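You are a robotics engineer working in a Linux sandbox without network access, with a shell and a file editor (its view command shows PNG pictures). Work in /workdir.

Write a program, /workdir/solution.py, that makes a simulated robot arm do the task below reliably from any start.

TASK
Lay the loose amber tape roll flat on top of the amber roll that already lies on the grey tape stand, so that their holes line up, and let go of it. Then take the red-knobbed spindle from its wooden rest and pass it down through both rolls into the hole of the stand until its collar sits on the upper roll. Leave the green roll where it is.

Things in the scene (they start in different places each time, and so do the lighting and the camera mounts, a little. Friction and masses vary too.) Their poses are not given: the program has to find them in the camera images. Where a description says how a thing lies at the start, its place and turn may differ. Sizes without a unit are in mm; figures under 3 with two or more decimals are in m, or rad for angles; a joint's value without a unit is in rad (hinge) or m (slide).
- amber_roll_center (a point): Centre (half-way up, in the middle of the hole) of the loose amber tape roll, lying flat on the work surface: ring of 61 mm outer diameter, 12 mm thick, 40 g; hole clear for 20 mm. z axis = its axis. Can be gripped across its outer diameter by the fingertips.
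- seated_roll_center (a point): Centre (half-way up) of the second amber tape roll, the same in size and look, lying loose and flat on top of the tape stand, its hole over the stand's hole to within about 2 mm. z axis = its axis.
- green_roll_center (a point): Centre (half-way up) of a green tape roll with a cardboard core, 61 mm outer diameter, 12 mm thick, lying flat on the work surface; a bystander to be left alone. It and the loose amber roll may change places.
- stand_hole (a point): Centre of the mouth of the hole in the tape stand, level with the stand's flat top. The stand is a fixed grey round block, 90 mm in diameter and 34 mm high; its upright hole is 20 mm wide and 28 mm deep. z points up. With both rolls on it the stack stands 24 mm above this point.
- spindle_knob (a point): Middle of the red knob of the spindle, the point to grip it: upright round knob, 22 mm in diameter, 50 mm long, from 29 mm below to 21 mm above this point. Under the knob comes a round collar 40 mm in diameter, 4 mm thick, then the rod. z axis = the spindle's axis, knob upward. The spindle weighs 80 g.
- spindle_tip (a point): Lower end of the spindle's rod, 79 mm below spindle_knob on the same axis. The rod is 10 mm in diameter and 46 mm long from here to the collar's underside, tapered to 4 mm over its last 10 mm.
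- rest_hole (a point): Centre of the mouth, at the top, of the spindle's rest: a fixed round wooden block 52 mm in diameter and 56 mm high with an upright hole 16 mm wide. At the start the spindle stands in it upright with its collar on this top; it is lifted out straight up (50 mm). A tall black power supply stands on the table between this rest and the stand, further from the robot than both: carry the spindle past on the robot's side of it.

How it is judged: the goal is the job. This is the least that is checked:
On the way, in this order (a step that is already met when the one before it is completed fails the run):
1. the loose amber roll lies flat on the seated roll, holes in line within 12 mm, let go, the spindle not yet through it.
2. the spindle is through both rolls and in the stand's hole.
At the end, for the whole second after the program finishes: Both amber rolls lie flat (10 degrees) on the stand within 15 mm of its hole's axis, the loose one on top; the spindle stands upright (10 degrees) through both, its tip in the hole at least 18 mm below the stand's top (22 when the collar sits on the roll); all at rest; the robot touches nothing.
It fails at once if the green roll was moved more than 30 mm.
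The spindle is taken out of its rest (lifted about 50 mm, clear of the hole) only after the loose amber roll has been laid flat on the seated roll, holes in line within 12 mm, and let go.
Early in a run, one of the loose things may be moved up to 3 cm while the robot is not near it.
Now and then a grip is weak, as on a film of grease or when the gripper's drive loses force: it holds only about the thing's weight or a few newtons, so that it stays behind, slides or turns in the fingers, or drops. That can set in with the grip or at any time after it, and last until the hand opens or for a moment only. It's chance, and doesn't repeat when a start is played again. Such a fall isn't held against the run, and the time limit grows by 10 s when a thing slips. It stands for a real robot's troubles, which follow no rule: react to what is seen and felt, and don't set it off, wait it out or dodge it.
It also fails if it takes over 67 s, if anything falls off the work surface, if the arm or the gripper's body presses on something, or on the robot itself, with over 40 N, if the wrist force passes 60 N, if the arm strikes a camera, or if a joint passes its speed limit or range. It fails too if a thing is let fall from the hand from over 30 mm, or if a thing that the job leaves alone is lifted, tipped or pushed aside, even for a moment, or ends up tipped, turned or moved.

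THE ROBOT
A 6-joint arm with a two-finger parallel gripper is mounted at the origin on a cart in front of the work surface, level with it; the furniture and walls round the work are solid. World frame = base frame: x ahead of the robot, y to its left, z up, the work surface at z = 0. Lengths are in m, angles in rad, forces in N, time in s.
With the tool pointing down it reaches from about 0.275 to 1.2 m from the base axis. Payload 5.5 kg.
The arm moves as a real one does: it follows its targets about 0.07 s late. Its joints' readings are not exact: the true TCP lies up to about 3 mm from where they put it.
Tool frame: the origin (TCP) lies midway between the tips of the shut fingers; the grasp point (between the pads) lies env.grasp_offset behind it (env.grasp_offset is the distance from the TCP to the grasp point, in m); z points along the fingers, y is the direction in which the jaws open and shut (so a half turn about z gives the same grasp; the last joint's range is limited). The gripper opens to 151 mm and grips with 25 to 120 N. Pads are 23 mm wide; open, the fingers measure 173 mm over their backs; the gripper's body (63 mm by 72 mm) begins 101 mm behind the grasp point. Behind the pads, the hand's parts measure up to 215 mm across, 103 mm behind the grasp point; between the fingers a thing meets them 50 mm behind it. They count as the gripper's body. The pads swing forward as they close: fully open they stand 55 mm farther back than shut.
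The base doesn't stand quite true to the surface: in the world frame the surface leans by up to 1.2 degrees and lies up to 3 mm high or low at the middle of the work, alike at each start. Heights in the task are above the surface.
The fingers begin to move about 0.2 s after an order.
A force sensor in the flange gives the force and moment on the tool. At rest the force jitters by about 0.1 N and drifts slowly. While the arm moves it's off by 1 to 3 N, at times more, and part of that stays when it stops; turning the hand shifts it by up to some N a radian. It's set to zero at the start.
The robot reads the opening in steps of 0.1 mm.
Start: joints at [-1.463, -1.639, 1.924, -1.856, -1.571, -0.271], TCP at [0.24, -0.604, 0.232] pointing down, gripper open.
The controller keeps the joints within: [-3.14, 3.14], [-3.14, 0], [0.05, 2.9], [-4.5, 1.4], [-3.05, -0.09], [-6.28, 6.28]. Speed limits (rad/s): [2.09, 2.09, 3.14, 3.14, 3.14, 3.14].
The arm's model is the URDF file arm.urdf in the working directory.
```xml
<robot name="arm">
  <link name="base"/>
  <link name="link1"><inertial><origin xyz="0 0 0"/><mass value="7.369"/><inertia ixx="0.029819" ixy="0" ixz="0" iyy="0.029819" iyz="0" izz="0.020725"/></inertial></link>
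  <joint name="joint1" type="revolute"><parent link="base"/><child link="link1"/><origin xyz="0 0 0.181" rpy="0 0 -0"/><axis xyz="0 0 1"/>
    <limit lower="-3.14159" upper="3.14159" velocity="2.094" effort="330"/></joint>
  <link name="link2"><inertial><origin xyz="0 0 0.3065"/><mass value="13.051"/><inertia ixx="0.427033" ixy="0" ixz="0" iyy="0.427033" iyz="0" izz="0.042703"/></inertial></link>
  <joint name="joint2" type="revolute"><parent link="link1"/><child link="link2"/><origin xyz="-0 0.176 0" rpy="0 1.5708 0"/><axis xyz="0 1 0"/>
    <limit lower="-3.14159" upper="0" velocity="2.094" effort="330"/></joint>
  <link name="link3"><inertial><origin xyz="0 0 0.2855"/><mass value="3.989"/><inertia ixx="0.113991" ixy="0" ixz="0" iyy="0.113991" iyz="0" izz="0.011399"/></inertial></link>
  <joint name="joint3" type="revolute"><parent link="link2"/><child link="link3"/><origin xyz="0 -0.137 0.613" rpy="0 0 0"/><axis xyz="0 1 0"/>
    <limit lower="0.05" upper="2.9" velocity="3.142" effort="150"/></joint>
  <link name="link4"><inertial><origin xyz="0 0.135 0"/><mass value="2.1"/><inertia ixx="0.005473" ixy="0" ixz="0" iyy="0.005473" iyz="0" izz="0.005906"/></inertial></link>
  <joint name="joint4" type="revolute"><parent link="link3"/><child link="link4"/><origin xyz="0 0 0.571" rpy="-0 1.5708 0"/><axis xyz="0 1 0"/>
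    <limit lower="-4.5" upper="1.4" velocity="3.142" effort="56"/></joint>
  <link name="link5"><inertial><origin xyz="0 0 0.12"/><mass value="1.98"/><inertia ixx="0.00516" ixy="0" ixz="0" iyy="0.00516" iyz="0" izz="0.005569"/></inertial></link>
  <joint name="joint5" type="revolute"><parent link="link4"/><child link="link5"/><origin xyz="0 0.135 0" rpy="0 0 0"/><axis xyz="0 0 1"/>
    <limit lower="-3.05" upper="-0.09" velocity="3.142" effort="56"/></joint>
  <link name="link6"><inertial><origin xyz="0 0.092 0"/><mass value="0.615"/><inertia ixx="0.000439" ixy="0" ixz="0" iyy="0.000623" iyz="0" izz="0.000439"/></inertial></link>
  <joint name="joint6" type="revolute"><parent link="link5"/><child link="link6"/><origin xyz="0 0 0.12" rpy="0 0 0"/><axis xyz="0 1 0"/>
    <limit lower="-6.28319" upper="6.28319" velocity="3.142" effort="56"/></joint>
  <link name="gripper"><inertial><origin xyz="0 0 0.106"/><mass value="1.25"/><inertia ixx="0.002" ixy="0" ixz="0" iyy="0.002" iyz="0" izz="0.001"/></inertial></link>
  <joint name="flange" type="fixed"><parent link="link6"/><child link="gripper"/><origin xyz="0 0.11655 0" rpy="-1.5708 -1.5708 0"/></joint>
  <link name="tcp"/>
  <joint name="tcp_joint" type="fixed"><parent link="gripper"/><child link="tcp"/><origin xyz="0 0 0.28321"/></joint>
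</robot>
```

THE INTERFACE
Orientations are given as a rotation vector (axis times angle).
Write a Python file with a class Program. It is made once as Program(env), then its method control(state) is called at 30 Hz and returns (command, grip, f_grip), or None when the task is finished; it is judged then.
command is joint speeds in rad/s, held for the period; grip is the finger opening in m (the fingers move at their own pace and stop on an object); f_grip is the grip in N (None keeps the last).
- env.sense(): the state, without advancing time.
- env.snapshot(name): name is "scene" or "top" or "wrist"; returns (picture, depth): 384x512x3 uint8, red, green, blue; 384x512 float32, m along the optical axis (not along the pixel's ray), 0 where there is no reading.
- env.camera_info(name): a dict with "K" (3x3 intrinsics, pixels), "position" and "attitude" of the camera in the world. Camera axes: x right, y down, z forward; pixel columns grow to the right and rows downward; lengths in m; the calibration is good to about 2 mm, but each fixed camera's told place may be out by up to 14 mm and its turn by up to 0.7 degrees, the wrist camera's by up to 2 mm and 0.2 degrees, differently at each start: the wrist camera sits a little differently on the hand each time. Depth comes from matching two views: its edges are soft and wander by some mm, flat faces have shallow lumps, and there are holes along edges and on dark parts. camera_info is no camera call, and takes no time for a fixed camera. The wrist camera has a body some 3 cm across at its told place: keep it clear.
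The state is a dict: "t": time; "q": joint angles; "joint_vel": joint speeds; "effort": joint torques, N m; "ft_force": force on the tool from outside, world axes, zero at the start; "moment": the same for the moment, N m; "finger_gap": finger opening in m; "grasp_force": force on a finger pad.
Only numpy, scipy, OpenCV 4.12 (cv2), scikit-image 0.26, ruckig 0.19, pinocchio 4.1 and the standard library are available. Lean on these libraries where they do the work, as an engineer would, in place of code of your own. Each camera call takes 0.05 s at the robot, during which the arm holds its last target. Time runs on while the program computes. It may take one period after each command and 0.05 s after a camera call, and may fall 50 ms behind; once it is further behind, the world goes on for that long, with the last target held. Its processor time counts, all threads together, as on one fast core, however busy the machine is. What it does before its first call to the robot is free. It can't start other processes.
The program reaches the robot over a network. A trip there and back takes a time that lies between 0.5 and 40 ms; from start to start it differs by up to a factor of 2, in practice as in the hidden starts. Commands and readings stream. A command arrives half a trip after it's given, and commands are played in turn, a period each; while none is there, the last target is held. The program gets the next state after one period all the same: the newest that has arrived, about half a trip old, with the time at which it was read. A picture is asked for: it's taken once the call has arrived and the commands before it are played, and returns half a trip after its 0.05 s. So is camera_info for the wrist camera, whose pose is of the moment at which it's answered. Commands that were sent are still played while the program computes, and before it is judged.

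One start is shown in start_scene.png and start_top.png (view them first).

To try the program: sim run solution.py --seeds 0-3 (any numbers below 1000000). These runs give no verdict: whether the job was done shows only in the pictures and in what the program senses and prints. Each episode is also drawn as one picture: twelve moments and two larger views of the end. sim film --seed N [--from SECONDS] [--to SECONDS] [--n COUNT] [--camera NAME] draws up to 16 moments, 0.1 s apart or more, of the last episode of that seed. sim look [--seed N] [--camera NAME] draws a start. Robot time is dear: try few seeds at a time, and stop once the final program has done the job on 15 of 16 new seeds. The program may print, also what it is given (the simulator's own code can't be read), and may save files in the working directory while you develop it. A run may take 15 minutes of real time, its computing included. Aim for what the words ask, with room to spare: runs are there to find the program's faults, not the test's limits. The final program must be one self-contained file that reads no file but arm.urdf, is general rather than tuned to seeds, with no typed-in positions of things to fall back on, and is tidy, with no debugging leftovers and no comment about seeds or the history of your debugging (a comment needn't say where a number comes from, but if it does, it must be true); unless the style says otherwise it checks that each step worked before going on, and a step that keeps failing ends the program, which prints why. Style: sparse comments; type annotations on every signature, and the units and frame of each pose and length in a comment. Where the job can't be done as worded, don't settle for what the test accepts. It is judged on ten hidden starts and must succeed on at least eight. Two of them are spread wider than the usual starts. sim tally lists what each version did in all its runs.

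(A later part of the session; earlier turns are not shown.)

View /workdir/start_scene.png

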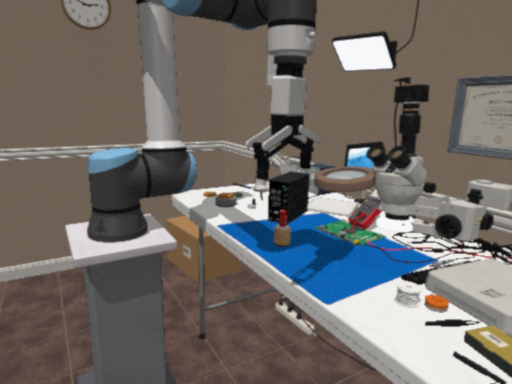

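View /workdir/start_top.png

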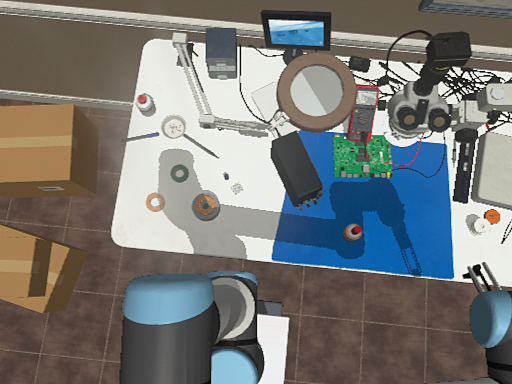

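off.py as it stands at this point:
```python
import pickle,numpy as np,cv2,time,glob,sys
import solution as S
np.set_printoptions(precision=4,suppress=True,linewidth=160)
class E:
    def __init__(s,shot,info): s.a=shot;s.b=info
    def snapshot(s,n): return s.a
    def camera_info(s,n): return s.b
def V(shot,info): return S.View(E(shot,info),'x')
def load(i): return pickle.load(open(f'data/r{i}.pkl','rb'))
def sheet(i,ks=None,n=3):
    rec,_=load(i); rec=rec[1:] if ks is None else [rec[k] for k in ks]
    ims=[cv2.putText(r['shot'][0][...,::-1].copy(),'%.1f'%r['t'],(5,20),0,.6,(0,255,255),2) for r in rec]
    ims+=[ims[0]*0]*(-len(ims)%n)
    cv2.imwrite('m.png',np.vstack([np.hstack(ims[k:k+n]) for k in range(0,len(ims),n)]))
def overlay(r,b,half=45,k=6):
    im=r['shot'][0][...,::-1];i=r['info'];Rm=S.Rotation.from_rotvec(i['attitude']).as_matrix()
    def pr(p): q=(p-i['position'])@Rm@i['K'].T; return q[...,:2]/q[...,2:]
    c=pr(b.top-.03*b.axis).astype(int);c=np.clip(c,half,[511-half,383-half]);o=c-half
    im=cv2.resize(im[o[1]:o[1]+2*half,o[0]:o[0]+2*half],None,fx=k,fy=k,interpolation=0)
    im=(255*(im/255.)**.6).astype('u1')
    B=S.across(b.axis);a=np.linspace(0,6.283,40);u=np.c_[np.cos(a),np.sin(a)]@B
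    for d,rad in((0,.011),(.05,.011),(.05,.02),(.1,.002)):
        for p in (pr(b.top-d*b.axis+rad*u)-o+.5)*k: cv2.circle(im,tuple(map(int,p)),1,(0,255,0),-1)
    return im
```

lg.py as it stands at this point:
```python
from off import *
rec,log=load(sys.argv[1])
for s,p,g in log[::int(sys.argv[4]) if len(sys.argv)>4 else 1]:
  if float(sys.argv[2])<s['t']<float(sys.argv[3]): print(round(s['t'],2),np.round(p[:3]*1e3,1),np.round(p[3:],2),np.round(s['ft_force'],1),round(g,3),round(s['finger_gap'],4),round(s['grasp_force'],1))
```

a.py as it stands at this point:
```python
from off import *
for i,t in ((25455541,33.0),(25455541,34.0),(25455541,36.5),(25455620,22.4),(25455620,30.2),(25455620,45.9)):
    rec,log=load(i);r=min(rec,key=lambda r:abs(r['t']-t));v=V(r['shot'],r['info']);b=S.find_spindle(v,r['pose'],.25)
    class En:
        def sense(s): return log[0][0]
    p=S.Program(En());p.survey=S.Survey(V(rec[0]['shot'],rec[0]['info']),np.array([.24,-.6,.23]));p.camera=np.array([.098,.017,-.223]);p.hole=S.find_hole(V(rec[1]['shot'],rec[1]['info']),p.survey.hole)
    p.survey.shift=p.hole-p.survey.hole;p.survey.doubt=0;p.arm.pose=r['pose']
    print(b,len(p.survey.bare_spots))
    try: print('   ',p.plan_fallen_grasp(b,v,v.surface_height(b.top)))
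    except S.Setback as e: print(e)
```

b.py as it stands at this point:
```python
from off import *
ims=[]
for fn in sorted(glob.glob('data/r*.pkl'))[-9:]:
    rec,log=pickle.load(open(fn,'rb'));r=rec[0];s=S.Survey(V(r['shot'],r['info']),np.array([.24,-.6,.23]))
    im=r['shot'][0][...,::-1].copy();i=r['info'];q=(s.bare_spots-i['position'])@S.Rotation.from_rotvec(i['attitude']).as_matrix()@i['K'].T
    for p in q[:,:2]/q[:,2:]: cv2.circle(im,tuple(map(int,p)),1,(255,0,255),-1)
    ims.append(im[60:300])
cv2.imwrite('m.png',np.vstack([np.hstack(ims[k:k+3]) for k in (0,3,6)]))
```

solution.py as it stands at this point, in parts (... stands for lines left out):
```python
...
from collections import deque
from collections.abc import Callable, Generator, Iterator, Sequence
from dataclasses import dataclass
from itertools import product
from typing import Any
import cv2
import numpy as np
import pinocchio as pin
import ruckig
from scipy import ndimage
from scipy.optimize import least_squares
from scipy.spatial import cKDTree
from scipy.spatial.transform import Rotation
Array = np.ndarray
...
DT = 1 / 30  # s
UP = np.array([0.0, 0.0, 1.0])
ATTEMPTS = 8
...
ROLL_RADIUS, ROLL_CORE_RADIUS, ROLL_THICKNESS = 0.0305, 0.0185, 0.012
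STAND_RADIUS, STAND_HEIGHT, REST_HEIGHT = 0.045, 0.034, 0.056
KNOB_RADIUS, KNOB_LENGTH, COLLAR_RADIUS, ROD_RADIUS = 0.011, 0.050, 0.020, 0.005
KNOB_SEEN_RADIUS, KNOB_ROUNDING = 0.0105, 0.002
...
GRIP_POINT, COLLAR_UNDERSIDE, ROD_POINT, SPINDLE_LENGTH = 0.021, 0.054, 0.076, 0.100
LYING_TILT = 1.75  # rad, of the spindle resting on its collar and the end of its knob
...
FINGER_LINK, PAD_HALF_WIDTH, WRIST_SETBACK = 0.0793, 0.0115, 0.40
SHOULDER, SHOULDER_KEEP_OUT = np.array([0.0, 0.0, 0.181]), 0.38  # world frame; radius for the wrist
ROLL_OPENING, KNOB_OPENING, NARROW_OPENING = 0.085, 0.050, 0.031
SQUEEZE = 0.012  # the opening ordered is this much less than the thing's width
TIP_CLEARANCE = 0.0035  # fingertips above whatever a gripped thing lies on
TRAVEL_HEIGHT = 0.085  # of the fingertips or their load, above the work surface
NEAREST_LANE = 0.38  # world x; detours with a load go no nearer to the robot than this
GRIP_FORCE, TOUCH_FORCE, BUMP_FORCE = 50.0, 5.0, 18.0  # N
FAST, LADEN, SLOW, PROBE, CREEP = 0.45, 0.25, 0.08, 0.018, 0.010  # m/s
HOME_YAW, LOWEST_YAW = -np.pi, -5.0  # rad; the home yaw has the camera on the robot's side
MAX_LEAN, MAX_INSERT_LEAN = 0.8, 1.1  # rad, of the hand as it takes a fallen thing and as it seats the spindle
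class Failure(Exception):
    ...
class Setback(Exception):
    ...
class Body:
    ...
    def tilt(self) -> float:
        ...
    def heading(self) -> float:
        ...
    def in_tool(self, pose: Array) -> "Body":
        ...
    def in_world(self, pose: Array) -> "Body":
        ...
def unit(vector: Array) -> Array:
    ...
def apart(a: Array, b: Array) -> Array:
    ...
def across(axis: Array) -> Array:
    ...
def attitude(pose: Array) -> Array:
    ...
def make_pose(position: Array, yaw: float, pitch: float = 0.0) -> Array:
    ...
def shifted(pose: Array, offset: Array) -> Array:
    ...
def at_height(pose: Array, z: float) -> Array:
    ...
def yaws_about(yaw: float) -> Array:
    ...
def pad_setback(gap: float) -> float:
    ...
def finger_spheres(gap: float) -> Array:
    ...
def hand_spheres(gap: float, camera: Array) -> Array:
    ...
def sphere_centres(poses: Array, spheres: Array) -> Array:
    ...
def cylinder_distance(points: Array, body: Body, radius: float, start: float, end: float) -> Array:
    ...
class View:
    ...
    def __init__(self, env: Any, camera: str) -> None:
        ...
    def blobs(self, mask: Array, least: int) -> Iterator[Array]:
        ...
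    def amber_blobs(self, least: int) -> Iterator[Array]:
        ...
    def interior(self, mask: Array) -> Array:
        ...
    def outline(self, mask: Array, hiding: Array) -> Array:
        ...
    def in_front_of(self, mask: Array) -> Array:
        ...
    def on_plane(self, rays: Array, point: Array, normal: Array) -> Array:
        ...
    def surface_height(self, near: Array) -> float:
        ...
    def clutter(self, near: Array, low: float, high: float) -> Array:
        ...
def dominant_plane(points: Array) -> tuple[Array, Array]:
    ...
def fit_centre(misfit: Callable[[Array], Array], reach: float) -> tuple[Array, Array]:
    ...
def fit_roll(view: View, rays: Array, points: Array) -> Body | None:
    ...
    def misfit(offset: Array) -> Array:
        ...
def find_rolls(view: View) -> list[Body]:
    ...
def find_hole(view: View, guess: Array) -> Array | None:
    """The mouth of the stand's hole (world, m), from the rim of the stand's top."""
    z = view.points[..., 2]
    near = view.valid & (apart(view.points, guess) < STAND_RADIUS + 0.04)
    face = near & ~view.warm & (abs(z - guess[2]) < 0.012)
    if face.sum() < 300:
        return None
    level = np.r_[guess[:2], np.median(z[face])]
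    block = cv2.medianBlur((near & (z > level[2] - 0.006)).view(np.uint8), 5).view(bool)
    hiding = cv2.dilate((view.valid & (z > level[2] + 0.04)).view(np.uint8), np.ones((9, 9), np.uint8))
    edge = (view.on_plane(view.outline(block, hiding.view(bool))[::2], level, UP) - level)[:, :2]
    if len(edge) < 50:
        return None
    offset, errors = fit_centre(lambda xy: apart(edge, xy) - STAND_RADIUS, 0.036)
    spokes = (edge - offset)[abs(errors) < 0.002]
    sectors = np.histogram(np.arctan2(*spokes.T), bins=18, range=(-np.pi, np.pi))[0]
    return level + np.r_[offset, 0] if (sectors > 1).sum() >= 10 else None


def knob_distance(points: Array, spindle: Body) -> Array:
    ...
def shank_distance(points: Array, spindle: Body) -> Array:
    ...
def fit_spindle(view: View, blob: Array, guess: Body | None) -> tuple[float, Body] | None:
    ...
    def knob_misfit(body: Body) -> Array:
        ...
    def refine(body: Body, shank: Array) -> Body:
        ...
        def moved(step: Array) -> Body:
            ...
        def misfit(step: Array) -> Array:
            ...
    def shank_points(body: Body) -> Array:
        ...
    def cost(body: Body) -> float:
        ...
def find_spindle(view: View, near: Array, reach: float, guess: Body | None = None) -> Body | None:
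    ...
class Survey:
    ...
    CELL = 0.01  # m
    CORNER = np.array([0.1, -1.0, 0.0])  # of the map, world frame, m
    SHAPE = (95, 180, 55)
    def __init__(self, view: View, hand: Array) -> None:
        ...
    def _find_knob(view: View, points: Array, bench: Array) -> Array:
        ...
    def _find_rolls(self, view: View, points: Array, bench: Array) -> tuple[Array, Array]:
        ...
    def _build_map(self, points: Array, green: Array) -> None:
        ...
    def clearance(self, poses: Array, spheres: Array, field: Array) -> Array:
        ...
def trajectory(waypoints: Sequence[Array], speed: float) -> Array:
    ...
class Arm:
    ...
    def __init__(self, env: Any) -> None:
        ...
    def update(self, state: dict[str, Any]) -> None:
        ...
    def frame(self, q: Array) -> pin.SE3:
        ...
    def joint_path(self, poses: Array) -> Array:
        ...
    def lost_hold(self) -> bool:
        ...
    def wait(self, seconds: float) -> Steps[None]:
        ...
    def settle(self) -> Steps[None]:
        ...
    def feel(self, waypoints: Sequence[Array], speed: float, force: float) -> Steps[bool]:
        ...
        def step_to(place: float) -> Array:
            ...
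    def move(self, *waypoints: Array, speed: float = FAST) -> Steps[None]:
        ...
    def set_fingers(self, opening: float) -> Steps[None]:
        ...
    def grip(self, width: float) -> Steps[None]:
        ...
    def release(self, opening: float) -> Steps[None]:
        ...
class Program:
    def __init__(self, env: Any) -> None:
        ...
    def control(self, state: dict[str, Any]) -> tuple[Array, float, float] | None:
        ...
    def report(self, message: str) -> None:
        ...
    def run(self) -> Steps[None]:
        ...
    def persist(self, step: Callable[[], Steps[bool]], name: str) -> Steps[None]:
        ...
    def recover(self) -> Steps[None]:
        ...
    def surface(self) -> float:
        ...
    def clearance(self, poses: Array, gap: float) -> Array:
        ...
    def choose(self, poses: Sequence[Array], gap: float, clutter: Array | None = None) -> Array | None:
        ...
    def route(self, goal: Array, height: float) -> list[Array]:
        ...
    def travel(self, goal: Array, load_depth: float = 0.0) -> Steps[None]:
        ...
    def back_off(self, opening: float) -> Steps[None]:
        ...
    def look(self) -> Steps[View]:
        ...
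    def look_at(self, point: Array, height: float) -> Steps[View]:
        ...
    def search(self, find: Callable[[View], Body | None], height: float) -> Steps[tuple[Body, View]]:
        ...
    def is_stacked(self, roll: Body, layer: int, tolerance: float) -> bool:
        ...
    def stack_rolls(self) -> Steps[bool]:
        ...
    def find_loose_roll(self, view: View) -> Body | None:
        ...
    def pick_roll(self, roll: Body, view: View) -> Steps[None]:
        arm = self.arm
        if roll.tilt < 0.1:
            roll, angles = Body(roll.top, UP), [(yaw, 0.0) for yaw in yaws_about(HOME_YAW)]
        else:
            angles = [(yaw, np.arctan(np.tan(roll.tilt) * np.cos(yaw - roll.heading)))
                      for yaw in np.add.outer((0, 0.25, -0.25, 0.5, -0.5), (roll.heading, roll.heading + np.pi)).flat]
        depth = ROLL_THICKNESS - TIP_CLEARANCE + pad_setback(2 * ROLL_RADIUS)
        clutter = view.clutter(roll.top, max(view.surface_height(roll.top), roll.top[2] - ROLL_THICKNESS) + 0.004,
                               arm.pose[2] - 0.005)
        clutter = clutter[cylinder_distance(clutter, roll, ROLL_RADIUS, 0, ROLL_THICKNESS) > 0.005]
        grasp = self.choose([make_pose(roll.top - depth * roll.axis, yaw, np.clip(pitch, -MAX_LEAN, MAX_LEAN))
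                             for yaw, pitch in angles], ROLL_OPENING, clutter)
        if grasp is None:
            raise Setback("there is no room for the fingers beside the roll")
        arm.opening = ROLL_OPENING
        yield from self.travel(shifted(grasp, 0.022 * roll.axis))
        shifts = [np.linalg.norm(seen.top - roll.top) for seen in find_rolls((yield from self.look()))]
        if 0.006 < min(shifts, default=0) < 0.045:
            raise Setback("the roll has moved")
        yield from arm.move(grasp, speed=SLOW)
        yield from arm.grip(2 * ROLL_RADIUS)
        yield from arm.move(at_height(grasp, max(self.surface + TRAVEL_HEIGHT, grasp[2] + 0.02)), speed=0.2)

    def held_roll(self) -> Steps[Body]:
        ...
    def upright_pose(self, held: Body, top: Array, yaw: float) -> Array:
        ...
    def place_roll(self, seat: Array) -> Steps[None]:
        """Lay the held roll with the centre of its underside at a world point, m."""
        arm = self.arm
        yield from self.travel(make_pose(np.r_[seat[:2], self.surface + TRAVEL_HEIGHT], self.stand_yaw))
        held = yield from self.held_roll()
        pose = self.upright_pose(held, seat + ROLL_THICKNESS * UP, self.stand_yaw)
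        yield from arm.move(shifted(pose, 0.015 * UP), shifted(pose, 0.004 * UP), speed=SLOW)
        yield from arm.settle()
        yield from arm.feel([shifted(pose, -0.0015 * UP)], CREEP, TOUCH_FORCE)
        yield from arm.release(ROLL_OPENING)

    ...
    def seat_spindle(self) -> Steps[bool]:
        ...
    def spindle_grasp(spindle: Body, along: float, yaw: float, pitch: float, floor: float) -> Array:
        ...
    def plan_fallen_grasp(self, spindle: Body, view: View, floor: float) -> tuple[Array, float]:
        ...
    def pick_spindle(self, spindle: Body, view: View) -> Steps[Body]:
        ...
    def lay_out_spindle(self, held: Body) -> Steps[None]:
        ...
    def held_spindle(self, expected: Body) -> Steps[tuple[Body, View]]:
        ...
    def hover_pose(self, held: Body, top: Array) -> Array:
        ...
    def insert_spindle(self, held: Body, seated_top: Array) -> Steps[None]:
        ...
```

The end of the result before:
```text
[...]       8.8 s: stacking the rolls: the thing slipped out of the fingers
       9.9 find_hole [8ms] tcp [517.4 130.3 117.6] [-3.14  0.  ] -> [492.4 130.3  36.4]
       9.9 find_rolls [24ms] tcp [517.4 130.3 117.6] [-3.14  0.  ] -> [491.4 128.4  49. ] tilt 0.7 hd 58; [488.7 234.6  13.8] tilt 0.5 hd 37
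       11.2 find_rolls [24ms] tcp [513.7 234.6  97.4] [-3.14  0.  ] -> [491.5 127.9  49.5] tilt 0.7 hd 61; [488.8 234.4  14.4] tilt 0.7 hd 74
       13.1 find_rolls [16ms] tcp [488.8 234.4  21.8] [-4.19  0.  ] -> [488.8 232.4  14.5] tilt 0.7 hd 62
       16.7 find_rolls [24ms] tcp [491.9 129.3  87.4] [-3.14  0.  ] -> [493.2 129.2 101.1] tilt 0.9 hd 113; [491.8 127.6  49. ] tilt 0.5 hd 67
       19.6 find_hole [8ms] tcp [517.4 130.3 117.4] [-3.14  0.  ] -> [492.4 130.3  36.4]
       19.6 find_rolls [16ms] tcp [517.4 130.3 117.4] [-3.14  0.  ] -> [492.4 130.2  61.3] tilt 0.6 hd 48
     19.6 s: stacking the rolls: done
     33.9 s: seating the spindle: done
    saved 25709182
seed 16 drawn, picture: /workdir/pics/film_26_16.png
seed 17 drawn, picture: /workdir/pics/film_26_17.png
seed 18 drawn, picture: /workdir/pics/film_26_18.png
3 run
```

```bash
cd /workdir; python -c "
from off import *
sheet(25709142,[8,9,10,11,14,15,16,17,18])"; python lg.py 25709142 19.9 21.4 2; python lg.py 25709142 45.1 50.3 4
```

View /workdir/m.png

```text
19.94 [517.4  36.8  39.8] [1.27 0.8 ] [-0.7 -3.6  1.6] 0.085 0.085 0.0
20.01 [515.9  34.4  37.5] [1.27 0.8 ] [-0.6 -3.3  1.9] 0.085 0.085 0.0
20.07 [513.1  29.8  33.4] [1.27 0.8 ] [-0.3 -2.2  2.6] 0.085 0.085 0.0
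20.14 [510.3  25.2  29.2] [1.27 0.8 ] [ 0.3 -2.8  2.2] 0.085 0.085 0.0
20.21 [508.8  22.8  26.9] [1.27 0.8 ] [-0.1 -3.2  2.1] 0.085 0.085 0.0
20.27 [508.5  22.4  26.6] [1.27 0.8 ] [-0.6 -3.9  2.1] 0.085 0.085 0.0
20.34 [508.5  22.4  26.6] [1.27 0.8 ] [-0.6 -3.7  1.2] 0.066 0.085 0.0
20.41 [508.5  22.4  26.6] [1.27 0.8 ] [-0.1 -3.3  2.1] 0.064 0.085 0.0
20.48 [508.5  22.4  26.6] [1.27 0.8 ] [-0.2 -3.   2.2] 0.062 0.085 0.0
20.54 [508.5  22.4  26.6] [1.27 0.8 ] [-0.3 -3.3  1.7] 0.06 0.0824 0.0
20.61 [508.5  22.4  26.6] [1.27 0.8 ] [-0.2 -3.2  1.9] 0.058 0.072 0.0
20.68 [508.5  22.4  26.6] [1.27 0.8 ] [-0.2 -3.   1.8] 0.056 0.0634 0.0
20.74 [508.5  22.4  26.6] [1.27 0.8 ] [-0.2 -2.6  2. ] 0.054 0.0612 0.1
20.81 [508.5  22.4  26.6] [1.27 0.8 ] [ 0.6 -1.   5.2] 0.052 0.0593 4.7
20.88 [508.5  22.4  26.6] [1.27 0.8 ] [1.4 0.7 8.3] 0.05 0.0574 6.3
20.94 [508.5  22.4  26.6] [1.27 0.8 ] [ 2.6  2.4 11.4] 0.049 0.0555 9.6
21.01 [508.5  22.4  26.6] [1.27 0.8 ] [ 3.5  2.3 12.2] 0.049 0.0535 8.9
21.07 [508.5  22.4  26.6] [1.27 0.8 ] [ 5.3  5.1 14.7] 0.049 0.0516 12.7
21.14 [508.5  22.4  26.6] [1.27 0.8 ] [ 5.8  6.9 17.3] 0.049 0.0497 16.3
21.21 [508.5  22.4  26.6] [1.27 0.8 ] [ 7.4  3.2 15. ] 0.049 0.0494 13.4
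21.27 [508.5  22.4  26.6] [1.27 0.8 ] [ 7.1  3.2 14.6] 0.049 0.0494 13.3
21.34 [508.5  22.4  26.6] [1.27 0.8 ] [ 7.3  2.9 14.9] 0.049 0.0494 13.3
45.19 [521.2  34.7  39.9] [-2.05 -0.8 ] [ 1.3 -1.  -0.2] 0.085 0.085 0.0
45.33 [515.6  28.4  33.7] [-2.05 -0.8 ] [2.2 0.  0.2] 0.085 0.085 0.0
45.46 [509.9  22.2  27.6] [-2.05 -0.8 ] [ 1.4 -1.4 -0.9] 0.085 0.085 0.0
45.59 [509.6  21.8  27.3] [-2.05 -0.8 ] [ 0.9 -1.2 -1.4] 0.066 0.085 0.0
45.73 [509.6  21.8  27.3] [-2.05 -0.8 ] [ 1.6 -0.8 -0.5] 0.062 0.085 0.0
45.86 [509.6  21.8  27.3] [-2.05 -0.8 ] [ 1.4 -1.4 -0.7] 0.058 0.072 0.0
45.99 [509.6  21.8  27.3] [-2.05 -0.8 ] [ 1.7 -1.6  0. ] 0.054 0.0612 0.8
46.12 [509.6  21.8  27.3] [-2.05 -0.8 ] [3.  1.6 4.8] 0.05 0.0582 39.1
46.26 [509.6  21.8  27.3] [-2.05 -0.8 ] [3.1 1.6 5.3] 0.049 0.0574 51.6
46.39 [509.6  21.8  27.3] [-2.05 -0.8 ] [3.  1.7 5.5] 0.049 0.0574 51.6
46.52 [509.6  21.8  27.3] [-2.05 -0.8 ] [3.1 1.8 5.4] 0.049 0.0574 51.6
46.66 [509.6  21.8  33.3] [-2.05 -0.8 ] [ 2.7 -0.6 -0.8] 0.049 0.0573 52.7
46.79 [509.6  21.8  54.9] [-2.05 -0.8 ] [ 0.8 -1.  -3.2] 0.049 0.0573 52.9
46.92 [509.6  21.8  78.8] [-2.05 -0.8 ] [ 1.4 -2.  -2.8] 0.049 0.0573 52.9
47.06 [509.6  21.8  88.6] [-2.05 -0.8 ] [ 2.2 -1.6 -0.1] 0.049 0.0573 52.9
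47.19 [509.5  21.8  89. ] [-2.06 -0.8 ] [ 0.7 -1.  -0. ] 0.049 0.0573 52.9
47.33 [506.8  20.6  89. ] [-2.09 -0.78] [ 1.6 -0.7 -1.7] 0.049 0.0573 52.9
47.46 [498.5  17.2  89. ] [-2.18 -0.71] [ 1.1  0.7 -1.3] 0.049 0.0573 52.9
47.59 [488.3  13.   89. ] [-2.29 -0.63] [ 1.7 -0.7 -1.8] 0.049 0.0573 52.9
47.73 [481.3   9.9  89. ] [-2.37 -0.57] [ 1.3 -2.  -0.5] 0.049 0.0573 53.0
47.86 [479.7   7.5  89. ] [-2.43 -0.53] [ 0.9 -1.9  0.5] 0.049 0.0573 53.0
47.99 [479.6   3.5  89. ] [-2.53 -0.45] [ 2.4  0.6 -0.8] 0.049 0.0573 53.0
48.12 [479.6  -1.5  89. ] [-2.66 -0.35] [ 2.7 -1.1 -0.5] 0.049 0.0573 53.0
48.26 [479.6  -5.6  89. ] [-2.77 -0.27] [ 1.7 -2.2 -0.5] 0.049 0.0573 53.0
48.39 [479.8  -7.9  89. ] [-2.83 -0.23] [ 1.6 -1.3 -0.6] 0.049 0.0573 53.0
48.52 [480.5 -11.   89. ] [-2.91 -0.17] [ 2.6 -1.  -0.3] 0.049 0.0573 53.0
48.66 [481.5 -15.2  89. ] [-3.02 -0.09] [ 3.  -1.3 -0.4] 0.049 0.0573 53.0
48.79 [482.3 -18.7  89. ] [-3.11 -0.02] [ 1.7 -1.8 -0.3] 0.049 0.0573 53.0
48.92 [482.6 -19.8  89. ] [-3.14 -0.  ] [ 1.9 -2.2 -0.1] 0.049 0.0573 53.0
49.06 [482.6 -19.9  89. ] [-3.14  0.  ] [ 2.3 -1.3 -0.1] 0.049 0.0573 53.0
49.27 [482.2 -19.5  86.3] [-3.14  0.01] [ 2.8 -1.2  0.5] 0.049 0.0573 53.0
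49.4 [481.8 -18.9  77.5] [-3.14  0.05] [ 3.8 -2.   1.5] 0.049 0.0573 53.0
49.53 [481.3 -18.4  68.3] [-3.14  0.1 ] [ 2.6 -2.4 -0.3] 0.049 0.0573 53.0
49.67 [480.9 -17.9  60.5] [-3.14  0.12] [ 2.6 -2.   0.6] 0.049 0.0573 53.0
49.8 [480.7 -17.7  53. ] [-3.14  0.12] [ 2.1 -1.6  0.4] 0.049 0.0573 53.0
49.93 [480.7 -17.7  50.6] [-3.14  0.12] [-1.3  1.1 25.5] 0.049 0.0573 56.3
50.07 [480.7 -17.7  54.9] [-3.14  0.12] [ 3.9 -3.1  8.1] 0.049 0.0573 54.5
50.2 [480.7 -17.7  54.9] [-3.14  0.12] [ 3.2 -2.2  0.2] 0.049 0.0573 53.0
```

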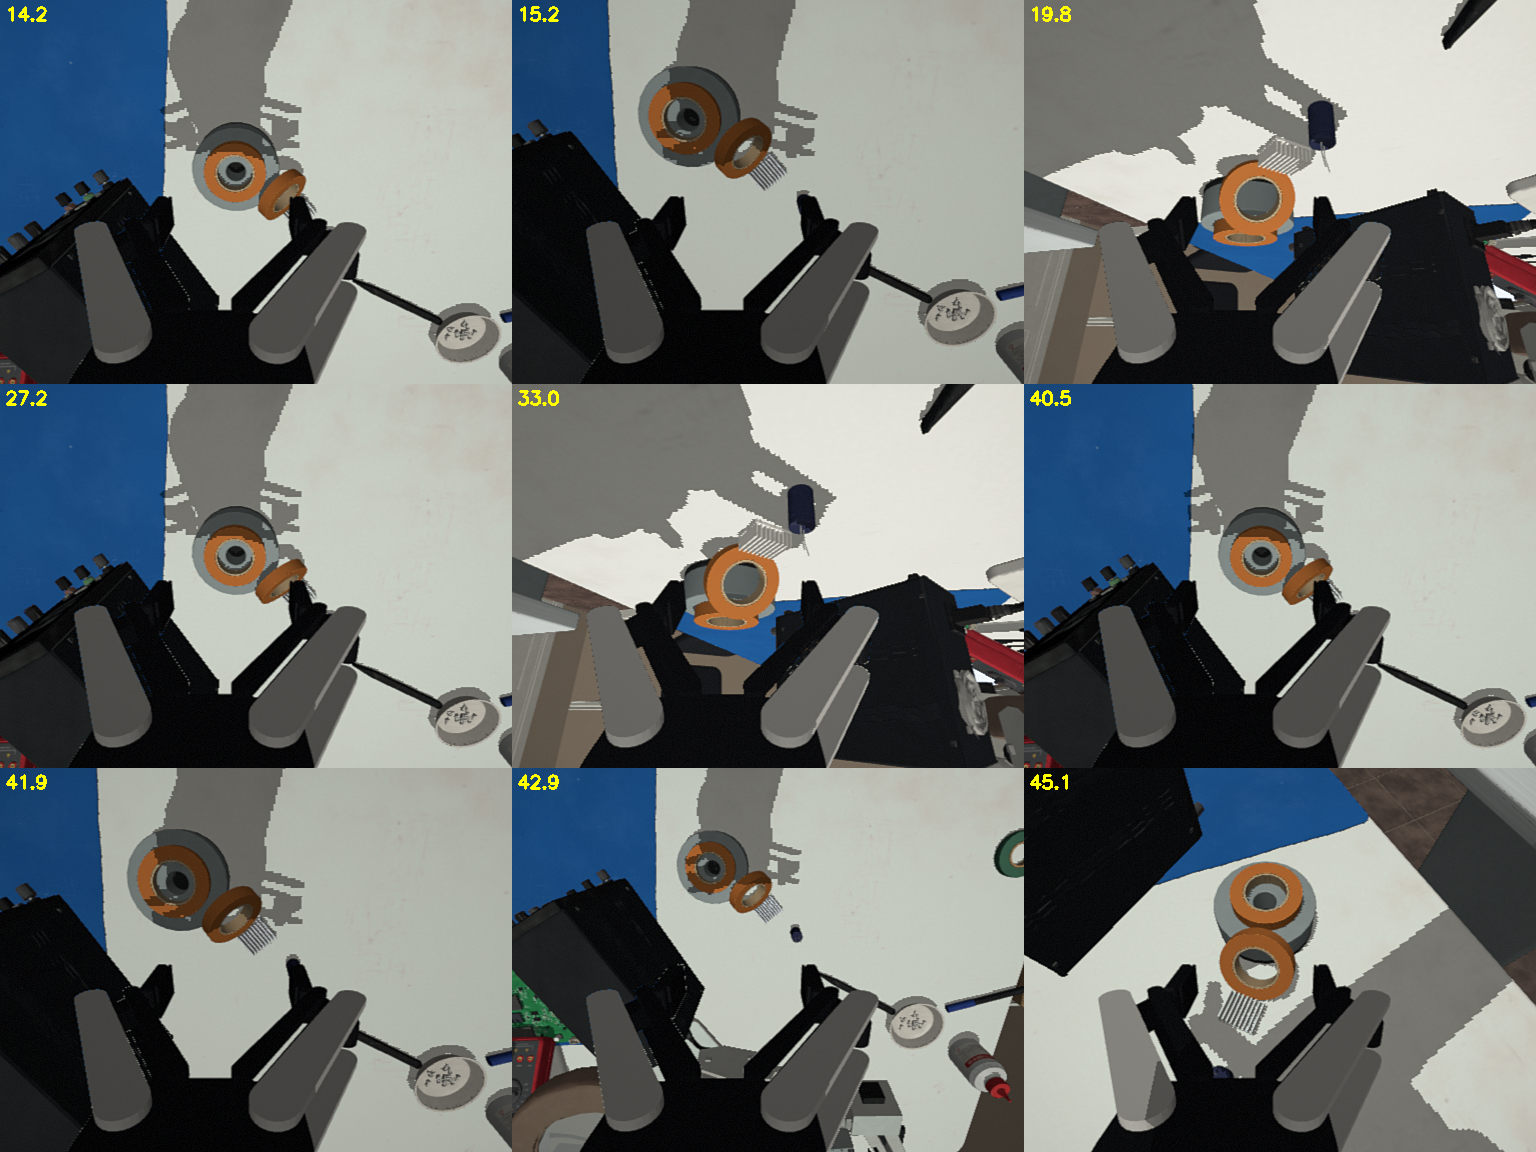

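```bash
cd /workdir; python - <<'E'
s=open('solution.py').read()
def rep(a,b,n=1):
    global s
    assert s.count(a)==n,(a,s.count(a)); s=s.replace(a,b)
a=s.index("        if roll.tilt < 0.1:\n            roll, angles");b=s.index("        depth = ROLL_THICKNESS - TIP")
s=s[:a]+'''        if roll.tilt < 0.07:
            roll, angles = Body(roll.top, UP), [(yaw, 0.0) for yaw in yaws_about(HOME_YAW)]
        else:
            # The jaws must close along the level diameter of a leaning roll.
            angles = sorted([(roll.heading, roll.tilt), (roll.heading + np.pi, -roll.tilt)],
                            key=lambda pair: -np.cos(pair[0] - HOME_YAW))
'''+s[b:]
rep('''        pose = self.upright_pose(held, seat + ROLL_THICKNESS * UP, self.stand_yaw)''','''        droop = ROLL_RADIUS * abs(held.axis[1])
        pose = self.upright_pose(held, seat + (ROLL_THICKNESS + droop) * UP, self.stand_yaw)''')
rep("    hiding = cv2.dilate((view.valid & (z > level[2] + 0.04)).view(np.uint8), np.ones((9, 9), np.uint8))",
    "    hiding = view.warm | view.red | (view.valid & (z > level[2] + 0.04))\n    hiding = cv2.dilate(hiding.view(np.uint8), np.ones((7, 7), np.uint8))")
open('solution.py','w').write(s)
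E
cat > a.py <<'E'
from off import *
for fn in sorted(glob.glob('data/r*.pkl')):
    rec,log=pickle.load(open(fn,'rb'));s=S.Survey(V(rec[0]['shot'],rec[0]['info']),np.array([.24,-.6,.23]))
    h=S.find_hole(V(rec[1]['shot'],rec[1]['info']),s.hole)
    o=[S.find_hole(V(r['shot'],r['info']),h) for r in rec[2:] if S.apart(r['pose'],h)<.05 and r['pose'][2]>.1]
    print(fn[6:14],np.round((h-s.hole)*1e3),*[None if x is None else np.round((x-h)[:2]*1e3,1) for x in o[:6]])
E
python a.py
(cat solution.py devtail.py inj.py; echo "COND=lambda p,a: a.held_width>.03 and apart(a.pose,p.hole)<.085") > dev.py; sim run dev.py --seeds 17 > out.txt; grep -v "find_[s]" out.txt
(cat solution.py devtail.py inj.py; echo "COND=lambda p,a: a.held_width>.03 and apart(a.pose,p.hole)<.05") > dev.py; sim run dev.py --seeds 19-20 > out.txt; grep -v "find_[s]" out.txt
(cat solution.py devtail.py inj.py; echo "COND=lambda p,a: a.held_width<.03 and apart(a.pose,p.hole)<.07") > dev.py; sim run dev.py --seeds 21-22 > out.txt; cat out.txt
```

```text
25000774 [-11.   1.   3.] [-0.3 -2.4] [-0. -1.] [0. 0.]
25103232 [ 8. -2.  0.] [-0.2 -1.7] [0. 0.] [0. 0.]
25103333 [-1.  6.  3.] [0. 0.] [0. 0.] [0. 0.] [0. 0.] [ 0.2 -1. ]
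25103406 [-0. 13.  3.] [-0.1 -2.3] [ 0. -0.] [ 0. -0.]
25103414 [-3.  2.  0.] [0. 0.] [0. 0.] [0. 0.]
25197319 [-16.  -3.   2.] [ 0. -0.] [ 0. -0.] [-0.4 -2.5] [-1.8 -1.6] [-1.4 -0.1] [-0.3 -2.4]
25197360 [-2.  8.  2.] [0. 0.] [0. 0.] [0. 0.]
25197376 [-5. -0.  2.] [0. 0.] [0. 0.] [0. 0.]
25197417 [-1.  7.  3.] [0. 0.] [0. 0.] [ 0. -0.]
25230027 [ 1. -5.  2.] [0. 0.] [-0.4 -2. ] [-0.1 -2.7]
25230371 [15.  4.  2.] [ 0.1 -2.1] [0. 0.] [0. 0.]
25455541 [-16.  -6.   4.] [-1.1 -2.2] [0. 0.]
25455542 [-4. -8.  1.] [ 0. -0.] [-0.2 -1.1] [-0.  -2.7]
25455620 [  4. -13.   2.] [ 0. -0.]
25619748 [  3. -13.   2.] [ 0. -0.] [0. 0.] None [-0.5 -1.2]
25619869 [-16.  -6.   4.] None [0. 0.] None [-0.4 -2.3]
25619952 [-0. -8.  2.] [0. 0.] [0. 0.] [-0.4 -1.9] [0. 0.] None [-0.3 -2.2]
25709075 [ 9. 13.  3.] [-0.5 -1.8] [0. 0.] [0. 0.] [0. 0.]
25709142 [12. -7.  4.] [0. 0.] [0. 0.] [0. 0.] [0. 0.]
25709182 [-5. -7.  3.] [0. 0.] [-0.6 -2. ] [-0.2 -1.1] [-0.6 -2.3]
seed 17: ran (31.76 s, 0.7 s of it while the program computed)
  peaks (forces smoothed over 0.04 s; joint_speed as a share of its limit): {'wrist_N': 11.44, 'joint_speed': 0.79}
  printed:
       3.0 find_hole [8ms] tcp [471.6 -12.8 115. ] [-3.67  0.  ] -> [483.5 -19.8  37.9]
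       3.0 find_rolls [24ms] tcp [471.6 -12.8 115. ] [-3.67  0.  ] -> [483.7 -19.9  50.5] tilt 0.7 hd 63; [592.  222.5  13.5] tilt 0.6 hd 40
       4.5 find_rolls [20ms] tcp [592.  222.5  98.9] [-3.14  0.  ] -> [593.  206.6  14.6] tilt 0.5 hd 59
       4.7 find_rolls [16ms] tcp [592.  222.5  98.9] [-3.14  0.  ] -> [592.8 206.5  14.5] tilt 0.7 hd 65
       5.8 find_rolls [16ms] tcp [592.8 206.5  21.9] [-3.14  0.  ] -> [593.1 206.5  14.6] tilt 0.6 hd 64
    INJECT 9.1417 [ 0.54762955  0.0350978   0.08892951 -3.53812094  0.        ]
       9.7 find_rolls [20ms] tcp [483.6 -19.8  88.9] [-3.67  0.  ] -> [483.2 -20.2  50.4] tilt 0.6 hd 53
       9.8 find_rolls [24ms] tcp [483.6 -19.8  88.9] [-3.67  0.  ] -> [482.6 -20.7  50.4] tilt 0.6 hd 53
       9.9 find_rolls [24ms] tcp [483.6 -19.8  88.9] [-3.67  0.  ] -> [482.7 -21.1  50.5] tilt 0.6 hd 46; [540.3  27.1  35.2] tilt 60.2 hd -141
      9.9 s: stacking the rolls: the roll is not to be seen in the fingers
       11.6 find_hole [8ms] tcp [483.5 -19.8 118.9] [-3.14  0.  ] -> [483.2 -21.5  37.9]
       11.6 find_rolls [12ms] tcp [483.5 -19.8 118.9] [-3.14  0.  ] -> [482.7 -20.5  50.5] tilt 0.8 hd 53; [554.8  24.2  24.2] tilt 18.0 hd -71
       13.0 find_rolls [16ms] tcp [554.8  24.2  98.9] [-3.14  0.  ] -> [483.  -20.3  50.9] tilt 0.7 hd 55; [555.   24.7  24.9] tilt 17.9 hd -71
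     13.0 s: stacking the rolls: there is no room for the fingers beside the roll
       14.5 find_hole [8ms] tcp [483.2 -21.5 118.9] [-3.14  0.  ] -> [483.2 -19.7  37.9]
       14.5 find_rolls [12ms] tcp [483.2 -21.5 118.9] [-3.14  0.  ] -> [482.7 -20.6  50.5] tilt 0.8 hd 43; [554.7  24.1  24.2] tilt 17.9 hd -72
       15.9 find_rolls [16ms] tcp [554.7  24.1  98.9] [-3.14  0.  ] -> [483.  -20.3  50.9] tilt 0.8 hd 48; [555.1  24.7  24.9] tilt 17.8 hd -70
     15.9 s: stacking the rolls: there is no room for the fingers beside the roll
       17.3 find_hole [4ms] tcp [483.2 -19.7 118.9] [-3.14  0.  ] -> [482.7 -21.9  37.9]
       17.3 find_rolls [16ms] tcp [483.2 -19.7 118.9] [-3.14  0.  ] -> [482.7 -20.5  50.6] tilt 0.7 hd 50; [554.7  24.1  24.3] tilt 18.4 hd -72
       18.8 find_rolls [12ms] tcp [554.7  24.1  98.9] [-3.14  0.  ] -> [483.  -20.3  50.9] tilt 0.7 hd 47; [555.1  24.7  24.8] tilt 17.9 hd -70
     18.8 s: stacking the rolls: there is no room for the fingers beside the roll
       20.2 find_hole [4ms] tcp [482.7 -21.9 118.9] [-3.14  0.  ] -> [482.9 -19.2  38. ]
       20.2 find_rolls [16ms] tcp [482.7 -21.9 118.9] [-3.14  0.  ] -> [482.8 -20.4  50.5] tilt 0.8 hd 45; [554.6  24.2  24.3] tilt 17.8 hd -72
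       21.7 find_rolls [16ms] tcp [554.6  24.2  99. ] [-3.14  0.  ] -> [483.1 -20.3  50.9] tilt 0.8 hd 48; [555.   24.7  24.9] tilt 17.8 hd -70
     21.7 s: stacking the rolls: there is no room for the fingers beside the roll
       23.1 find_hole [4ms] tcp [482.9 -19.2 119. ] [-3.14  0.  ] -> [482.9 -19.2  38. ]
       23.1 find_rolls [16ms] tcp [482.9 -19.2 119. ] [-3.14  0.  ] -> [482.8 -20.5  50.5] tilt 0.7 hd 46; [554.8  24.2  24.2] tilt 18.1 hd -71
       24.6 find_rolls [16ms] tcp [554.8  24.2  99. ] [-3.14  0.  ] -> [483.1 -20.4  50.9] tilt 0.6 hd 39; [555.1  24.7  24.8] tilt 17.7 hd -70
     24.6 s: stacking the rolls: there is no room for the fingers beside the roll
       26.0 find_hole [8ms] tcp [482.9 -19.2 119. ] [-3.14  0.  ] -> [482.9 -19.2  37.9]
       26.0 find_rolls [12ms] tcp [482.9 -19.2 119. ] [-3.14  0.  ] -> [482.8 -20.5  50.5] tilt 0.7 hd 50; [554.7  24.3  24.3] tilt 17.9 hd -72
       27.4 find_rolls [16ms] tcp [554.7  24.3  98.9] [-3.14  0.  ] -> [483.  -20.3  50.9] tilt 0.7 hd 48; [555.1  24.7  24.8] tilt 17.8 hd -70
     27.4 s: stacking the rolls: there is no room for the fingers beside the roll
       28.9 find_hole [8ms] tcp [482.9 -19.2 118.9] [-3.14  0.  ] -> [482.9 -19.2  38. ]
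       28.9 find_rolls [12ms] tcp [482.9 -19.2 118.9] [-3.14  0.  ] -> [482.8 -20.5  50.5] tilt 0.6 hd 43; [554.8  24.2  24.3] tilt 18.2 hd -71
       30.3 find_rolls [16ms] tcp [554.8  24.2  99. ] [-3.14  0.  ] -> [483.1 -20.3  50.9] tilt 0.7 hd 35; [555.1  24.7  24.8] tilt 17.8 hd -71
     30.3 s: stacking the rolls: there is no room for the fingers beside the roll
     30.4 s: giving up: stacking the rolls keeps failing
    saved 25854543
seed 17 drawn, picture: /workdir/pics/film_27_17.png
1 run
seed 19: ran (25.47 s, 0.5 s of it while the program computed)
  peaks (forces smoothed over 0.04 s; joint_speed as a share of its limit): {'wrist_N': 14.28, 'joint_speed': 0.79}
  printed:
       2.9 find_hole [8ms] tcp [465.3  21.5 115. ] [-3.14  0.  ] -> [426.7   5.1  37.6]
       2.9 find_rolls [12ms] tcp [465.3  21.5 115. ] [-3.14  0.  ] -> [428.4   5.9  50.1] tilt 0.5 hd 37; [500.8 158.7  13.8] tilt 0.7 hd 48
       4.1 find_rolls [24ms] tcp [525.8 158.7  98.6] [-3.14  0.  ] -> [428.6   6.1  50.8] tilt 0.8 hd 50; [519.5 171.   14.4] tilt 0.7 hd 52
       4.3 find_rolls [28ms] tcp [525.8 158.7  98.6] [-3.14  0.  ] -> [428.4   6.1  50.7] tilt 0.9 hd 51; [519.3 171.   14.3] tilt 0.6 hd 61
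       5.4 find_rolls [20ms] tcp [519.3 171.   21.7] [-3.14  0.  ] -> [519.7 171.2  14.2] tilt 0.8 hd 41
    INJECT 8.375 [ 0.44833105  0.04302042  0.08858748 -3.14159265  0.        ]
       8.9 find_rolls [8ms] tcp [427.5   5.5  88.6] [-3.14  0.  ] -> [429.6   5.6  62. ] tilt 0.7 hd 34
      9.2 s: stacking the rolls: the thing slipped out of the fingers
       10.4 find_hole [8ms] tcp [451.7   5.1 118.6] [-3.14  0.  ] -> [427.6   6.2  37.5]
       10.4 find_rolls [8ms] tcp [451.7   5.1 118.6] [-3.14  0.  ] -> [429.8   5.6  62.2] tilt 0.8 hd 42
     10.4 s: stacking the rolls: done
     24.0 s: seating the spindle: done
    saved 25885532
seed 20: ran (27.47 s, 0.53 s of it while the program computed)
  peaks (forces smoothed over 0.04 s; joint_speed as a share of its limit): {'wrist_N': 12.31, 'joint_speed': 0.76}
  printed:
       3.0 find_hole [8ms] tcp [490.1  96.5 115. ] [-3.14  0.  ] -> [467.6 111.   35.8]
       3.0 find_rolls [16ms] tcp [490.1  96.5 115. ] [-3.14  0.  ] -> [468.4 109.2  48.4] tilt 0.6 hd 76; [409.1 344.6  11.9] tilt 0.7 hd 27
       4.5 find_rolls [12ms] tcp [434.1 344.6  96.8] [-3.14  0.  ] -> [409.4 344.1  13.1] tilt 0.6 hd 55
       5.6 find_rolls [8ms] tcp [409.4 344.1  20.5] [-3.14  0.  ] -> [408.9 344.4  13.4] tilt 0.6 hd 82
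    INJECT 8.7917 [ 0.4563496   0.15658366  0.08682424 -3.14159265  0.        ]
       9.3 find_rolls [8ms] tcp [468.  110.1  86.8] [-3.14  0.  ] -> [469.9 108.4  60.9] tilt 0.7 hd 71
      9.6 s: stacking the rolls: the thing slipped out of the fingers
       10.8 find_hole [8ms] tcp [492.6 111.  116.8] [-3.14  0.  ] -> [467.6 111.   35.7]
       10.8 find_rolls [8ms] tcp [492.6 111.  116.8] [-3.14  0.  ] -> [470.2 108.5  60.7] tilt 0.7 hd 84
     10.8 s: stacking the rolls: done
     26.0 s: seating the spindle: done
    saved 25885532
seed 19 drawn, picture: /workdir/pics/film_29_19.png
seed 20 drawn, picture: /workdir/pics/film_29_20.png
2 run
seed 21: ran (24.53 s, 0.53 s of it while the program computed)
  peaks (forces smoothed over 0.04 s; joint_speed as a share of its limit): {'wrist_N': 15.18, 'joint_speed': 0.75}
  printed:
       3.0 find_hole [8ms] tcp [503.6  96.3 115. ] [-3.14  0.  ] -> [464.1  85.   35.8]
       3.0 find_rolls [16ms] tcp [503.6  96.3 115. ] [-3.14  0.  ] -> [465.4  84.8  48.3] tilt 0.4 hd 15; [575.2 300.8  11.5] tilt 0.3 hd 52
       4.5 find_rolls [8ms] tcp [600.2 300.8  96.8] [-3.14  0.  ] -> [575.1 299.7  12.4] tilt 0.5 hd 32
       5.6 find_rolls [16ms] tcp [575.1 299.7  19.8] [-3.14  0.  ] -> [575.6 299.9  12.6] tilt 0.5 hd 71
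       9.2 find_rolls [16ms] tcp [464.8  84.9  86.8] [-3.14  0.  ] -> [465.   84.7 100.6] tilt 0.4 hd 54
       12.2 find_hole [8ms] tcp [489.1  85.  116.8] [-3.14  0.  ] -> [464.1  85.   35.5]
       12.2 find_rolls [8ms] tcp [489.1  85.  116.8] [-3.14  0.  ] -> [464.5  85.9  60.6] tilt 0.5 hd 67
     12.2 s: stacking the rolls: done
       14.9 find_spindle [36ms] tcp [ 445.7 -381.4  156.5] [-3.14  0.  ] -> [ 425.2 -382.   116.3] tilt 0.3 hd 142
       15.1 find_spindle [36ms] tcp [ 445.7 -381.4  156.5] [-3.14  0.  ] -> [ 425.2 -382.1  116.1] tilt 0.9 hd 149
       18.7 find_spindle [24ms] tcp [ 425.2 -382.1  132.1] [-3.14  0.  ] -> [ 425.6 -381.8  176. ] tilt 0.2 hd 94
    INJECT 21.075 [ 0.44387902  0.02292217  0.15564793 -3.14159265  0.        ]
       21.6 find_spindle [36ms] tcp [463.7  84.7 155.6] [-3.14  0.  ] -> [463.1  88.4 114.3] tilt 0.9 hd 176
     22.0 s: seating the spindle: the thing slipped out of the fingers
       23.1 find_spindle [28ms] tcp [488.8  84.5 156.5] [-3.14  0.  ] -> [465.   87.1 114.7] tilt 0.6 hd 77
     23.1 s: seating the spindle: done
    saved 25912639
seed 22: stopped at 47.51 s: the force at the wrist passed 60 N (47.51 s, 1.06 s of it while the program computed)
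  peaks (forces smoothed over 0.04 s; joint_speed as a share of its limit): {'wrist_N': 70.42, 'joint_speed': 0.72}
  printed:
       3.2 find_hole [4ms] tcp [517.3 157.  115. ] [-3.14  0.  ] -> [494.3 162.9  34.7]
       3.2 find_rolls [16ms] tcp [517.3 157.  115. ] [-3.14  0.  ] -> [493.8 163.   47.2] tilt 0.6 hd 60; [501.  393.6  10.7] tilt 0.7 hd 48
       4.7 find_rolls [20ms] tcp [526.  393.6  95.7] [-3.14  0.  ] -> [519.4 382.8  11.7] tilt 0.7 hd 47
       4.9 find_rolls [24ms] tcp [526.  393.6  95.7] [-3.14  0.  ] -> [519.3 382.8  11.7] tilt 0.6 hd 51
       6.0 find_rolls [16ms] tcp [519.3 382.8  19.1] [-3.14  0.  ] -> [519.5 383.   11.8] tilt 0.8 hd 59
       9.6 find_rolls [16ms] tcp [494.  163.   85.7] [-3.14  0.  ] -> [493.7 163.1  99.4] tilt 0.6 hd 62; [494.3 162.6  46.9] tilt 0.7 hd 55
       12.6 find_hole [8ms] tcp [519.3 162.9 115.7] [-3.14  0.  ] -> [494.4 161.4  34.5]
       12.6 find_rolls [8ms] tcp [519.3 162.9 115.7] [-3.14  0.  ] -> [494.3 163.6  59.5] tilt 0.6 hd 53
     12.6 s: stacking the rolls: done
       15.5 find_spindle [40ms] tcp [ 443.7 -377.8  155.5] [-3.14  0.  ] -> [ 423.2 -378.9  115.6] tilt 0.4 hd 142
       15.7 find_spindle [36ms] tcp [ 443.7 -377.8  155.5] [-3.14  0.  ] -> [ 423.4 -379.   115.6] tilt 0.2 hd 168
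       19.3 find_spindle [28ms] tcp [ 423.4 -379.   131.6] [-3.14  0.  ] -> [ 423.5 -378.5  175.6] tilt 0.4 hd 94
    INJECT 22.0 [ 0.47174423  0.10018642  0.15458456 -3.14159265  0.        ]
       22.5 find_spindle [32ms] tcp [494.2 160.9 154.6] [-3.14  0.  ] -> [508.  131.4 122.3] tilt 29.0 hd -75
     22.9 s: seating the spindle: the thing slipped out of the fingers
       24.0 find_spindle [36ms] tcp [516.6 164.5 155.5] [-3.14  0.  ] -> [515.3  74.7  12.6] tilt 100.2 hd 11
       25.1 find_spindle [36ms] tcp [540.3  74.7 150.5] [-3.14  0.  ] -> [520.5  75.7  11.4] tilt 100.1 hd 10
       25.4 find_spindle [36ms] tcp [540.3  74.7 150.5] [-3.14  0.  ] -> [521.1  75.8  10.9] tilt 100.5 hd 10
       26.6 find_hole [8ms] tcp [519.4 161.4 115.5] [-3.14  0.  ] -> [494.6 162.9  34.7]
       26.6 find_rolls [16ms] tcp [519.4 161.4 115.5] [-3.14  0.  ] -> [493.  172.1  47.1] tilt 0.5 hd 50; [408.9  51.9  15. ] tilt 0.7 hd 56
       27.7 find_rolls [24ms] tcp [493.  172.1  54.5] [-3.14  0.  ] -> [493.2 172.1  47.1] tilt 0.7 hd 57; [409.   52.1  15. ] tilt 0.7 hd 63
       30.3 find_rolls [16ms] tcp [494.6 162.9  85.7] [-3.14  0.  ] -> [494.  162.9  99.3] tilt 0.7 hd 64; [408.8  51.9  14.8] tilt 0.8 hd 46
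       33.4 find_hole [8ms] tcp [519.6 162.9 115.7] [-3.14  0.  ] -> [493.9 160.8  34.5]
       33.4 find_rolls [20ms] tcp [519.6 162.9 115.7] [-3.14  0.  ] -> [495.  163.8  47. ] tilt 0.5 hd 62; [408.7  52.1  14.9] tilt 1.0 hd 53
       34.7 find_rolls [24ms] tcp [433.7  52.1  95.5] [-3.14  0.  ] -> [408.3  52.4  14.3] tilt 0.6 hd 62
       35.8 find_rolls [24ms] tcp [408.3  52.4  21.7] [-3.14  0.  ] -> [494.9 163.3  46.3] tilt 0.6 hd 41; [408.3  52.4  14.2] tilt 0.7 hd 59
       39.1 find_rolls [20ms] tcp [494.4 162.3  85.5] [-3.14  0.  ] -> [494.1 162.6  99. ] tilt 0.7 hd 59
       42.0 find_hole [8ms] tcp [518.9 160.8 115.5] [-3.14  0.  ] -> [494.6 162.6  34.4]
       42.0 find_rolls [12ms] tcp [518.9 160.8 115.5] [-3.14  0.  ] -> [494.8 162.9  59.5] tilt 0.6 hd 51
     42.0 s: checking the rolls: done
       43.2 find_spindle [36ms] tcp [546.1  75.8 155.4] [-3.14  0.  ] -> [531.8  79.7  10.4] tilt 101.0 hd 5
       43.5 find_spindle [36ms] tcp [546.1  75.8 155.4] [-3.14  0.  ] -> [533.2  79.7  10.3] tilt 100.8 hd 5
seed 21 drawn, picture: /workdir/pics/film_31_21.png
seed 22 drawn, picture: /workdir/pics/film_31_22.png
2 run
```

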